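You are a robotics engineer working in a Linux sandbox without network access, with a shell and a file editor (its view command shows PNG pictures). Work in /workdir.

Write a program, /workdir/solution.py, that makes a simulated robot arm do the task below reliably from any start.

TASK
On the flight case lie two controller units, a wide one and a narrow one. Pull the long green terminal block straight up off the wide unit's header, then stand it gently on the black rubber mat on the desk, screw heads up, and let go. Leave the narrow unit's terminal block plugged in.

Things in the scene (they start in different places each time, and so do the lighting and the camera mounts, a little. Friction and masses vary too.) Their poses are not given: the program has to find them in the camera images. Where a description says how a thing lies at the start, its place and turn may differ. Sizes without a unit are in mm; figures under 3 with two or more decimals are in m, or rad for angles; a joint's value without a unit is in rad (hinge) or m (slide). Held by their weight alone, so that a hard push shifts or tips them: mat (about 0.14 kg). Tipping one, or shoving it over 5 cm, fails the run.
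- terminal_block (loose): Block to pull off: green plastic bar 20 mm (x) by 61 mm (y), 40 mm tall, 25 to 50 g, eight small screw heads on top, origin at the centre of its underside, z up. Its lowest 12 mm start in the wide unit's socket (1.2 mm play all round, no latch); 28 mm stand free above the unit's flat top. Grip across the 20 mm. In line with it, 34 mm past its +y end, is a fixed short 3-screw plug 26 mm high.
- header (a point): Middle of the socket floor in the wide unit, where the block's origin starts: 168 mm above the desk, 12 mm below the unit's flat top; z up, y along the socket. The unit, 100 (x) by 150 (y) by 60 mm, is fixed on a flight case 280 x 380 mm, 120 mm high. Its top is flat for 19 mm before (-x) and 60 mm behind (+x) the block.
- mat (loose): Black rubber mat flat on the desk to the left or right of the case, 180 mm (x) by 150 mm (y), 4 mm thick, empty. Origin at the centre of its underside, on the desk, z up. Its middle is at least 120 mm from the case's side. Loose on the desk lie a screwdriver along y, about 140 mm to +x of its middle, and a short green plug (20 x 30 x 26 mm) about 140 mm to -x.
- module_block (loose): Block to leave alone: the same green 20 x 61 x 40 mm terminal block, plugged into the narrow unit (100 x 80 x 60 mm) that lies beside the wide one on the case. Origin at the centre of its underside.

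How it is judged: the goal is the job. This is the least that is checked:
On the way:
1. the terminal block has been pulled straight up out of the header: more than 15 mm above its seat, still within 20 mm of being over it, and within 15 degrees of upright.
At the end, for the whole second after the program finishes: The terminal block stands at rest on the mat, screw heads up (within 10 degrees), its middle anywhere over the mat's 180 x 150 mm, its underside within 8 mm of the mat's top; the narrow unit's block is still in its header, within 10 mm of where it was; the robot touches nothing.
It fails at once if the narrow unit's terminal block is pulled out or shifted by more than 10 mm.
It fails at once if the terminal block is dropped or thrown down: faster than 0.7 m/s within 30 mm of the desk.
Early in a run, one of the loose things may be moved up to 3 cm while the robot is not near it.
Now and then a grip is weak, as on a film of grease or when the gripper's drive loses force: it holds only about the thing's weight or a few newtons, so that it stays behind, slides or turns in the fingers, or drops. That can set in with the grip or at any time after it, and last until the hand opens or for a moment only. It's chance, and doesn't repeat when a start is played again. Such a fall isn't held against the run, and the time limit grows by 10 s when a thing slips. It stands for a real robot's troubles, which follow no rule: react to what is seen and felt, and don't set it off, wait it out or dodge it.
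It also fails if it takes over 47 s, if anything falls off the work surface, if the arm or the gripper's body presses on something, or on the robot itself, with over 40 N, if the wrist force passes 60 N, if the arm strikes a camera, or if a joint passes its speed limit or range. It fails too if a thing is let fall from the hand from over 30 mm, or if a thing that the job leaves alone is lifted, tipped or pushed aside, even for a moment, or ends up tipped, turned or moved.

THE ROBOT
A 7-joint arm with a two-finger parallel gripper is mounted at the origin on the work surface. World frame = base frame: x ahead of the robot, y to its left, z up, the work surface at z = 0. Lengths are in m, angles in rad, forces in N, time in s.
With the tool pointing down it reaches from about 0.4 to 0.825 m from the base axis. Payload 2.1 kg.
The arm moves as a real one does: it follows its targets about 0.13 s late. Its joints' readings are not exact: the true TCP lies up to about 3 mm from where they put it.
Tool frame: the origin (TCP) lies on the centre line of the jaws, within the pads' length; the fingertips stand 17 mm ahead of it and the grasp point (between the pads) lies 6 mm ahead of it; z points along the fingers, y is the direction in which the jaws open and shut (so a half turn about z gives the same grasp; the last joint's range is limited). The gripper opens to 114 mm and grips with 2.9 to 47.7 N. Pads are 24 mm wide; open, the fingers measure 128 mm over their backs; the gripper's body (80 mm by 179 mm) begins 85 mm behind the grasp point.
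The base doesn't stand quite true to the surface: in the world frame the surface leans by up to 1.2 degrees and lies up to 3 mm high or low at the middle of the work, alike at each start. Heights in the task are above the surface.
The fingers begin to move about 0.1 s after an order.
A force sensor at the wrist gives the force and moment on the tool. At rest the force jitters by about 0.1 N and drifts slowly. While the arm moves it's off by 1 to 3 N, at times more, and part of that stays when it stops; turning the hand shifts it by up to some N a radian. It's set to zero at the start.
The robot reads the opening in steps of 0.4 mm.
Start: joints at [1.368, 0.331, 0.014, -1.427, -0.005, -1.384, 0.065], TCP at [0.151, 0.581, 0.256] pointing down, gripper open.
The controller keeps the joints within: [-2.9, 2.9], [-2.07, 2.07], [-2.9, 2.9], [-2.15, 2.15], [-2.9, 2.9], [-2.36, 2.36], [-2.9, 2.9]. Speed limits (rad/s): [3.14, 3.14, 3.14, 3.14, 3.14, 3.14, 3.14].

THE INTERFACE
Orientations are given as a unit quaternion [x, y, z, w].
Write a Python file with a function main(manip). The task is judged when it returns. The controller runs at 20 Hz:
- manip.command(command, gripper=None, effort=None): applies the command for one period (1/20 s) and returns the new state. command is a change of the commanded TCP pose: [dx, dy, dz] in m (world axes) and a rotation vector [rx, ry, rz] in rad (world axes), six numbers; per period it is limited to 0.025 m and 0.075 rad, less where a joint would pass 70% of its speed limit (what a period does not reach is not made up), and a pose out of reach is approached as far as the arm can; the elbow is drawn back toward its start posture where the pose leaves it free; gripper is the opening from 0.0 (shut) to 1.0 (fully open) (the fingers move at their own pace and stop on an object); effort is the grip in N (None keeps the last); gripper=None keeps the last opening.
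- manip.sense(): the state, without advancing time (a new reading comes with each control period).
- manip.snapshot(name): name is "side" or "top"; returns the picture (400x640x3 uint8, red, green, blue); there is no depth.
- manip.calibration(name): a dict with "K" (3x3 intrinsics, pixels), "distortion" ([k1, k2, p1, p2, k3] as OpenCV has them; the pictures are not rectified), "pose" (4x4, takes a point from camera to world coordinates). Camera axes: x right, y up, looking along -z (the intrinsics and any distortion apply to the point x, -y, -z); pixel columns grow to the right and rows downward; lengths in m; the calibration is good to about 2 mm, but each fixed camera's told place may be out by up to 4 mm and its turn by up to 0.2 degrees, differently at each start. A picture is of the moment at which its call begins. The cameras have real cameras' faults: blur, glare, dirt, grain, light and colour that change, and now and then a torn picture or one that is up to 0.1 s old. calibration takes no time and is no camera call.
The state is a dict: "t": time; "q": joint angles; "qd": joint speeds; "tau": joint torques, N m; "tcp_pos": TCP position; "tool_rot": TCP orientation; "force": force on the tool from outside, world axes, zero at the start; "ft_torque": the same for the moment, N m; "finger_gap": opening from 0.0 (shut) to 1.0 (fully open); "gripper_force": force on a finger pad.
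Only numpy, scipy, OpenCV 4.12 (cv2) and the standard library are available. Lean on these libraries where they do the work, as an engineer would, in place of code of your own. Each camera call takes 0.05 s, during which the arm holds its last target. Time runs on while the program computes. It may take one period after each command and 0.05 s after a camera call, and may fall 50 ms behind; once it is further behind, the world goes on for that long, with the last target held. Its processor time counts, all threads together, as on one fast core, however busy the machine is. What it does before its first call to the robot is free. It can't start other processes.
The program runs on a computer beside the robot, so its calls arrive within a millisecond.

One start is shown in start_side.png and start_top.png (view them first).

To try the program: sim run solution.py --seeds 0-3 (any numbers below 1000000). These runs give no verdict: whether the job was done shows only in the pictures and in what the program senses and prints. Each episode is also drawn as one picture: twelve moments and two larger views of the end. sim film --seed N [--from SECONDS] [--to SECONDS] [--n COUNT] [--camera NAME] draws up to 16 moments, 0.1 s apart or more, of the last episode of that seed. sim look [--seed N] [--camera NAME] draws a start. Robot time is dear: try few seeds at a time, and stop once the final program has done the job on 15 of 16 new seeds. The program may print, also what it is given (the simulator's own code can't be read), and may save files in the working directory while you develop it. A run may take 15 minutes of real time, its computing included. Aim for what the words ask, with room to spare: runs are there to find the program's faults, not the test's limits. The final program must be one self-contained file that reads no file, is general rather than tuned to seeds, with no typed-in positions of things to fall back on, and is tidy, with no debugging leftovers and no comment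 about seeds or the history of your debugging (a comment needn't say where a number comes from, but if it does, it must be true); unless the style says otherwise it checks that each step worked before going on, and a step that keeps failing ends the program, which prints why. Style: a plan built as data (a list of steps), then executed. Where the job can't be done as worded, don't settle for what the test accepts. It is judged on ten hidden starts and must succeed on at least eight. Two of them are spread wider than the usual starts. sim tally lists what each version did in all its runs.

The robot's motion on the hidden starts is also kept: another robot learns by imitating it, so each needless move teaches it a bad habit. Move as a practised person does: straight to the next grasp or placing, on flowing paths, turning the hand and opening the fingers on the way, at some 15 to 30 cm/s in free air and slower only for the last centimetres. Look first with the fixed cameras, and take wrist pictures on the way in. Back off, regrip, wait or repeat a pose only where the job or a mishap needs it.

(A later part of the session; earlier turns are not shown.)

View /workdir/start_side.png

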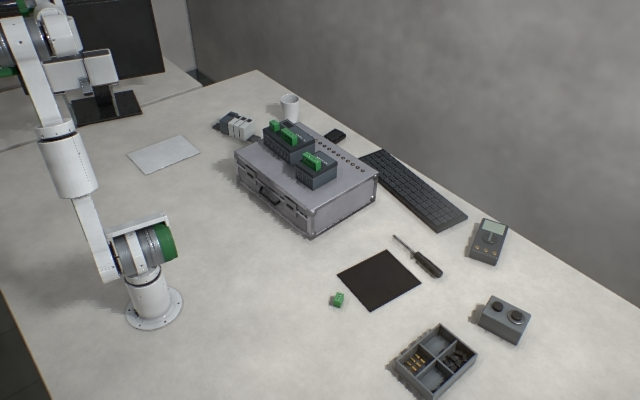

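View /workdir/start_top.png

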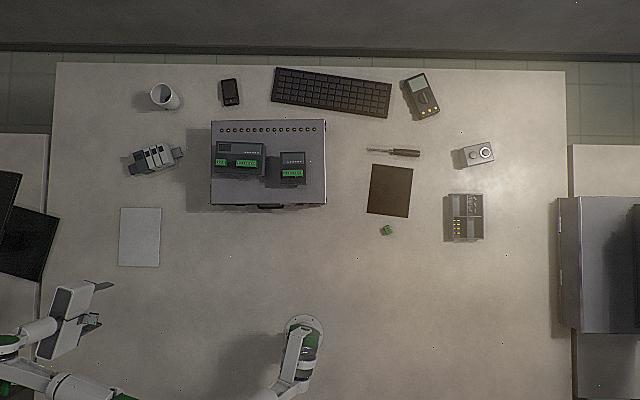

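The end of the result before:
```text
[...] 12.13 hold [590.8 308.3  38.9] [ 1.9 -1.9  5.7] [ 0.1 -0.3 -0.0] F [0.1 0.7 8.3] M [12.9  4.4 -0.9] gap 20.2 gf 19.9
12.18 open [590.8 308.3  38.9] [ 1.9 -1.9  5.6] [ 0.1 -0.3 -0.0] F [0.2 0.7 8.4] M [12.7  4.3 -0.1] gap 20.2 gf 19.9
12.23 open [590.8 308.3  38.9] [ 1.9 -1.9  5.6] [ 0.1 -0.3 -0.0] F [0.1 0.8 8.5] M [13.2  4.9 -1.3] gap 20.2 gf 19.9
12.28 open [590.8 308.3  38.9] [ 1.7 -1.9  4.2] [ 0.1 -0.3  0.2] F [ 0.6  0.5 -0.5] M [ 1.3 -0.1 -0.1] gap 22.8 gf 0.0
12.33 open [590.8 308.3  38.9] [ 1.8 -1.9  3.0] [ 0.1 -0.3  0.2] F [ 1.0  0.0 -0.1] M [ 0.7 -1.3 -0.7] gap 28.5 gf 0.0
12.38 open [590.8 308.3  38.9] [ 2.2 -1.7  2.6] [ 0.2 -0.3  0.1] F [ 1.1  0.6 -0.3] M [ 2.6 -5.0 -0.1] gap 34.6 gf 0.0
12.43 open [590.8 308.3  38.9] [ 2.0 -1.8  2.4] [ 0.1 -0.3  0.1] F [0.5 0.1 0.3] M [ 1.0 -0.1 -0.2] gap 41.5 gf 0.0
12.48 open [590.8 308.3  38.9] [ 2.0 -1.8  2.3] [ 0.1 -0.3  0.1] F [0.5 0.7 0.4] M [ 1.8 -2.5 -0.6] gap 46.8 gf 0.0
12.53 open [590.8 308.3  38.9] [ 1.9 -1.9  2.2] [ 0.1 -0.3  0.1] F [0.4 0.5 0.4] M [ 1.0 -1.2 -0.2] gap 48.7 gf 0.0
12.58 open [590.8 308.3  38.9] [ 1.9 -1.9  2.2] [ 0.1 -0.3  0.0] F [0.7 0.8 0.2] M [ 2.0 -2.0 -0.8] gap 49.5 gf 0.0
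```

```bash
cd /workdir; cat > cal_main.py <<'E'
def main(manip):
    import pickle
    arm=Arm(manip); arm.pos=np.array([.151,.581,.256])
    fr={n:[] for n in('top','side')}
    for i in range(3):
        for n in fr: fr[n].append(manip.snapshot(n))
    top,side=[View(manip.calibration(n),fr[n]) for n in fr]
    g=find_seated(top,side); p,q=fit_green([top,side],seated_bodies,g,np.array([.003,.003,.003,.03]))
    mat=find_mat(top)[0][1]; R=tool_down(p[3])
    def touch(name,xy,z,lift):
        a=np.r_[arm.pos[:2],max(lift,arm.pos[2]+.001)];b=np.r_[xy,lift]
        arm.move([a,b,np.r_[xy,z+.017+.014]],[(.02,.02),(.02,.02)],R,lambda a,b:a*0+.28,g=.05/.114)
        for i in range(4): arm.step()
        f0=arm.state['force'][2]
        for i in range(60):
            arm.step(arm.pos-UP*.0006)
            if arm.state['force'][2]-f0>2:break
        print(name,list(np.round(arm.state['tcp_pos']-UP*(.017+z),4)),i)
    mid=(arm.pos+p[:3])/2; mid[:2]*=max(1,.5/np.linalg.norm(mid[:2])); mid[2]=.28
    arm.move([mid,np.r_[p[:2],.28]],[(1,1)],R,lambda a,b:a*0+.28,g=.05/.114)
    touch('unit',p[:2],.18,.279); print('cam',p)
    s=np.sign(mat.centre[1]-p[1])
    touch('mat',mat.centre[:2]+[.05,0],.004,.28)
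    touch('mat',mat.centre[:2]+[-.05,0],.004,.06)
    touch('desk',mat.centre[:2]+[-.08,s*.12],0,.06)
    arm.move([arm.pos+UP*.03],[],R,lambda a,b:a*0+.2)
    pickle.dump(dict(log=LOG),open('/workdir/data/c_%d_%d.pkl'%(p[0]*1e3,p[1]*1e3),'wb'))
E
cat vis.py mot.py cal_main.py > cal.py; sim run cal.py --seeds 2-6 | sed 's/np.float64//g'
cat > kin.py <<'E'
import pickle,glob,numpy as np
from scipy.spatial.transform import Rotation as R
from scipy.optimize import least_squares
L=sum([pickle.load(open(f,'rb'))['log'][::10] for f in glob.glob('data/[lc]_*')],[])
Q=np.array([s['q'] for s in L]);P=np.array([s['tcp_pos'] for s in L]);Z=R.from_quat([s['tool_rot'] for s in L]).as_matrix()
print(Q.min(0),Q.max(0))
rel=np.arctan2(P[:,1],P[:,0])-np.arctan2(Z[:,1,1],Z[:,0,1])-np.pi/2
print(np.polyfit(rel,Q[:,6],1),np.std(Q[:,6]-np.polyval(np.polyfit(rel,Q[:,6],1),rel)))
import itertools
best=[]
for sg in itertools.product([1,-1],repeat=3):
  s=[1,sg[0],1,sg[1],1,sg[2]];M=R.identity(len(Q));cols=[np.tile([0,0,1.],(len(Q),1))]
  for i in range(6):
    M=M*R.from_euler('zy'[i%2],s[i]*Q[:,i])
    if i%2: cols.append(M.apply([0,0,1.]))
  A=np.stack(cols,-1).reshape(-1,4);x=np.linalg.lstsq(A,P.ravel(),rcond=None)[0];print(sg,x,np.std(A@x-P.ravel()))
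E
python3 kin.py
```

```text
seed 2: ran (17.65 s)
  peaks (forces smoothed over 0.04 s; joint_speed as a share of its limit): {'wrist_N': 4.94, 'joint_speed': 0.22}
  printed:
    unit [(0.5223), (0.2794), (0.0018)] 21
    cam [ 0.522652    0.27964011  0.1814799  -0.15657544]
    mat [(0.6056), (-0.1795), (-0.0024)] 28
    mat [(0.5056), (-0.1795), (-0.0036)] 30
    desk [(0.4756), (-0.2995), (-0.0053)] 33
seed 3: ran (18.72 s, 0.07 s of it while the program computed)
  peaks (forces smoothed over 0.04 s; joint_speed as a share of its limit): {'wrist_N': 5.65, 'joint_speed': 0.28}
  printed:
    unit [(0.4029), (-0.2348), (-0.0054)] 33
    cam [ 0.40325468 -0.2345423   0.170595   -0.05862506]
    mat [(0.5058), (0.2933), (0.0018)] 21
    mat [(0.4058), (0.2933), (0.0006)] 23
    desk [(0.3758), (0.4132), (0.0015)] 22
seed 4: ran (19.01 s, 0.06 s of it while the program computed)
  peaks (forces smoothed over 0.04 s; joint_speed as a share of its limit): {'wrist_N': 6.13, 'joint_speed': 0.24}
  printed:
    unit [(0.4666), (0.1749), (-0.0)] 26
    cam [ 0.46695959  0.17505547  0.17623151 -0.09779409]
    mat [(0.4885), (-0.3135), (-0.0054)] 33
    mat [(0.3885), (-0.3135), (-0.0066)] 35
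    desk [(0.3585), (-0.4335), (-0.0083)] 38
seed 5: ran (19.63 s, 0.08 s of it while the program computed)
  peaks (forces smoothed over 0.04 s; joint_speed as a share of its limit): {'wrist_N': 6.93, 'joint_speed': 0.27}
  printed:
    unit [(0.4061), (-0.35), (-0.0068)] 36
    cam [ 0.40644555 -0.34980002  0.17543827 -0.0686023 ]
    mat [(0.571), (0.2131), (0.0016)] 22
    mat [(0.471), (0.2132), (0.0004)] 24
    desk [(0.441), (0.3332), (0.0015)] 22
seed 6: ran (17.35 s)
  peaks (forces smoothed over 0.04 s; joint_speed as a share of its limit): {'wrist_N': 6.95, 'joint_speed': 0.27}
  printed:
    unit [(0.5226), (0.3255), (0.0024)] 21
    cam [ 0.52295975  0.32567163  0.18703343 -0.02606148]
    mat [(0.6454), (-0.1294), (-0.0013)] 26
    mat [(0.5454), (-0.1294), (-0.0026)] 29
    desk [(0.5154), (-0.2494), (-0.0042)] 31
seed 2 drawn, picture: /workdir/pics/film_27_2.png
seed 3 drawn, picture: /workdir/pics/film_27_3.png
seed 4 drawn, picture: /workdir/pics/film_27_4.png
seed 5 drawn, picture: /workdir/pics/film_27_5.png
seed 6 drawn, picture: /workdir/pics/film_27_6.png
5 run
[-0.77175785 -0.06529039 -0.60065472 -1.96348833 -0.07708049 -1.46911226
 -2.3390769 ] [ 1.36660505  0.63672574  0.23007917 -1.21850662  0.1525914  -0.79020998
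  0.06527585]
[1.03095544 0.09017531] 0.029017618177980257
(1, 1, 1) [-0.2960034   0.50692661 -0.33975428 -0.07312025] 0.08091758768692671
(1, 1, -1) [-0.43112179  0.58629911 -0.38659329  0.13580325] 0.07712424759381606
(1, -1, 1) [-0.10463415  0.45916592  0.44155601  0.01235966] 0.02109862202262878
(1, -1, -1) [-1.29941828  0.47741485  0.45162934 -1.1891939 ] 0.02109618955954159
(-1, 1, 1) [-8.49273338 -0.59368375 -0.30432491 -9.07659354] 0.11933805241851599
(-1, 1, -1) [ 0.72214221 -1.08846806 -0.5037257   0.408472  ] 0.09498228165317858
(-1, -1, 1) [ 0.51336594 -0.42229606  0.41673083 -0.0670991 ] 0.10752491830894505
(-1, -1, -1) [ 1.88722565 -3.34301842  0.50165009 -1.71302273] 0.048173286282282214
```

```bash
cd /workdir; cat > plane.py <<'E'
import numpy as np
A=np.array([[.5223,.2794,1.8],[.6056,-.1795,-2.4],[.5056,-.1795,-3.6],[.4756,-.2995,-5.3],[.4029,-.2348,-5.4],[.5058,.2933,1.8],[.4058,.2933,.6],[.3758,.4132,1.5],[.4666,.1749,0],[.4885,-.3135,-5.4],[.3885,-.3135,-6.6],[.3585,-.4335,-8.3],[.4061,-.35,-6.8],[.571,.2131,1.6],[.471,.2132,.4],[.441,.3332,1.5],[.5226,.3255,2.4],[.6454,-.1294,-1.3],[.5454,-.1294,-2.6],[.5154,-.2494,-4.2]])
X=np.c_[A[:,:2],np.ones(len(A))];c=np.linalg.lstsq(X,A[:,2],rcond=None)[0];print(c,(X@c-A[:,2]).round(1))
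E
python3 plane.py; cat >> kin.py <<'E'
print('with offsets')
for sg in itertools.product([1,-1],repeat=3):
  s=[1,sg[0],1,sg[1],1,sg[2]];M=R.identity(len(Q));cols=[np.tile([0,0,1.],(len(Q),1))]
  for i in range(6):
    M=M*R.from_euler('zy'[i%2],s[i]*Q[:,i])
    if i%2: cols.append(M.apply([0,0,1.]))
    if i in(1,3): cols.append(M.apply([1.,0,0]))
  A=np.stack(cols,-1).reshape(-1,6);x=np.linalg.lstsq(A,P.ravel(),rcond=None)[0];print(sg,x.round(3),np.std(A@x-P.ravel()).round(4), np.abs(cols[-1]-Z[:,:,2]).max().round(3))
print(np.c_[Q,P][::25].round(2))
E
python3 kin.py | tail -32
```

```text
[12.19462789 11.39081134 -7.72482256] [ 0.   0.  -0.  -0.  -0.1 -0.  -0.   0.1 -0.   0.1  0.   0.   0.   0.1
  0.  -0.1 -0.  -0.   0.1 -0.1]
[-0.77175785 -0.06529039 -0.60065472 -1.96348833 -0.07708049 -1.46911226
 -2.3390769 ] [ 1.36660505  0.63672574  0.23007917 -1.21850662  0.1525914  -0.79020998
  0.06527585]
[1.03095544 0.09017531] 0.029017618177980257
(1, 1, 1) [-0.2960034   0.50692661 -0.33975428 -0.07312025] 0.08091758768692671
(1, 1, -1) [-0.43112179  0.58629911 -0.38659329  0.13580325] 0.07712424759381606
(1, -1, 1) [-0.10463415  0.45916592  0.44155601  0.01235966] 0.02109862202262878
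(1, -1, -1) [-1.29941828  0.47741485  0.45162934 -1.1891939 ] 0.02109618955954159
(-1, 1, 1) [-8.49273338 -0.59368375 -0.30432491 -9.07659354] 0.11933805241851599
(-1, 1, -1) [ 0.72214221 -1.08846806 -0.5037257   0.408472  ] 0.09498228165317858
(-1, -1, 1) [ 0.51336594 -0.42229606  0.41673083 -0.0670991 ] 0.10752491830894505
(-1, -1, -1) [ 1.88722565 -3.34301842  0.50165009 -1.71302273] 0.048173286282282214
with offsets
(1, 1, 1) [-0.2    0.503  0.284 -0.12   0.01   0.008] 0.0712 0.956
(1, 1, -1) [-0.829  1.674 -0.102 -0.527 -1.217  0.709] 0.0601 1.998
(1, -1, 1) [-0.16   0.518 -0.086  0.517 -0.019 -0.01 ] 0.0193 1.981
(1, -1, -1) [-0.152  0.521 -0.082  0.511 -0.001  0.002] 0.0194 0.0
(-1, 1, 1) [-5.919 -0.793  0.152 -0.224  0.289 -6.415] 0.115 0.026
(-1, 1, -1) [ 1.234 -0.468 -0.371 -0.944 -1.86   1.258] 0.0515 1.981
(-1, -1, 1) [0.021 0.666 0.265 0.139 1.145 0.512] 0.1017 1.998
(-1, -1, -1) [ 1.861 -3.068  0.084  0.466  0.29  -1.746] 0.0386 0.95
[[ 1.37  0.33  0.02 -1.43 -0.   -1.38  0.07  0.15  0.58  0.25]
 [ 0.37  0.53  0.07 -1.69 -0.04 -0.94 -1.05  0.57  0.21  0.03]
 [-0.07  0.5  -0.1  -1.34  0.05 -1.29 -1.72  0.65 -0.13  0.19]
 [ 0.15  0.26 -0.35 -1.62  0.1  -1.27 -1.95  0.52 -0.11  0.22]
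 [ 0.66  0.15 -0.31 -1.72  0.05 -1.27 -1.    0.46  0.14  0.23]
 [ 0.65  0.18 -0.24 -1.72  0.04 -1.24 -1.08  0.47  0.18  0.22]
 [-0.75  0.48 -0.08 -1.78  0.06 -0.87 -2.33  0.36 -0.43  0.02]
 [-0.21  0.41 -0.07 -1.84  0.04 -0.89 -1.72  0.51 -0.18  0.05]
 [-0.21  0.13 -0.26 -1.81  0.04 -1.22 -1.99  0.4  -0.23  0.21]]
```

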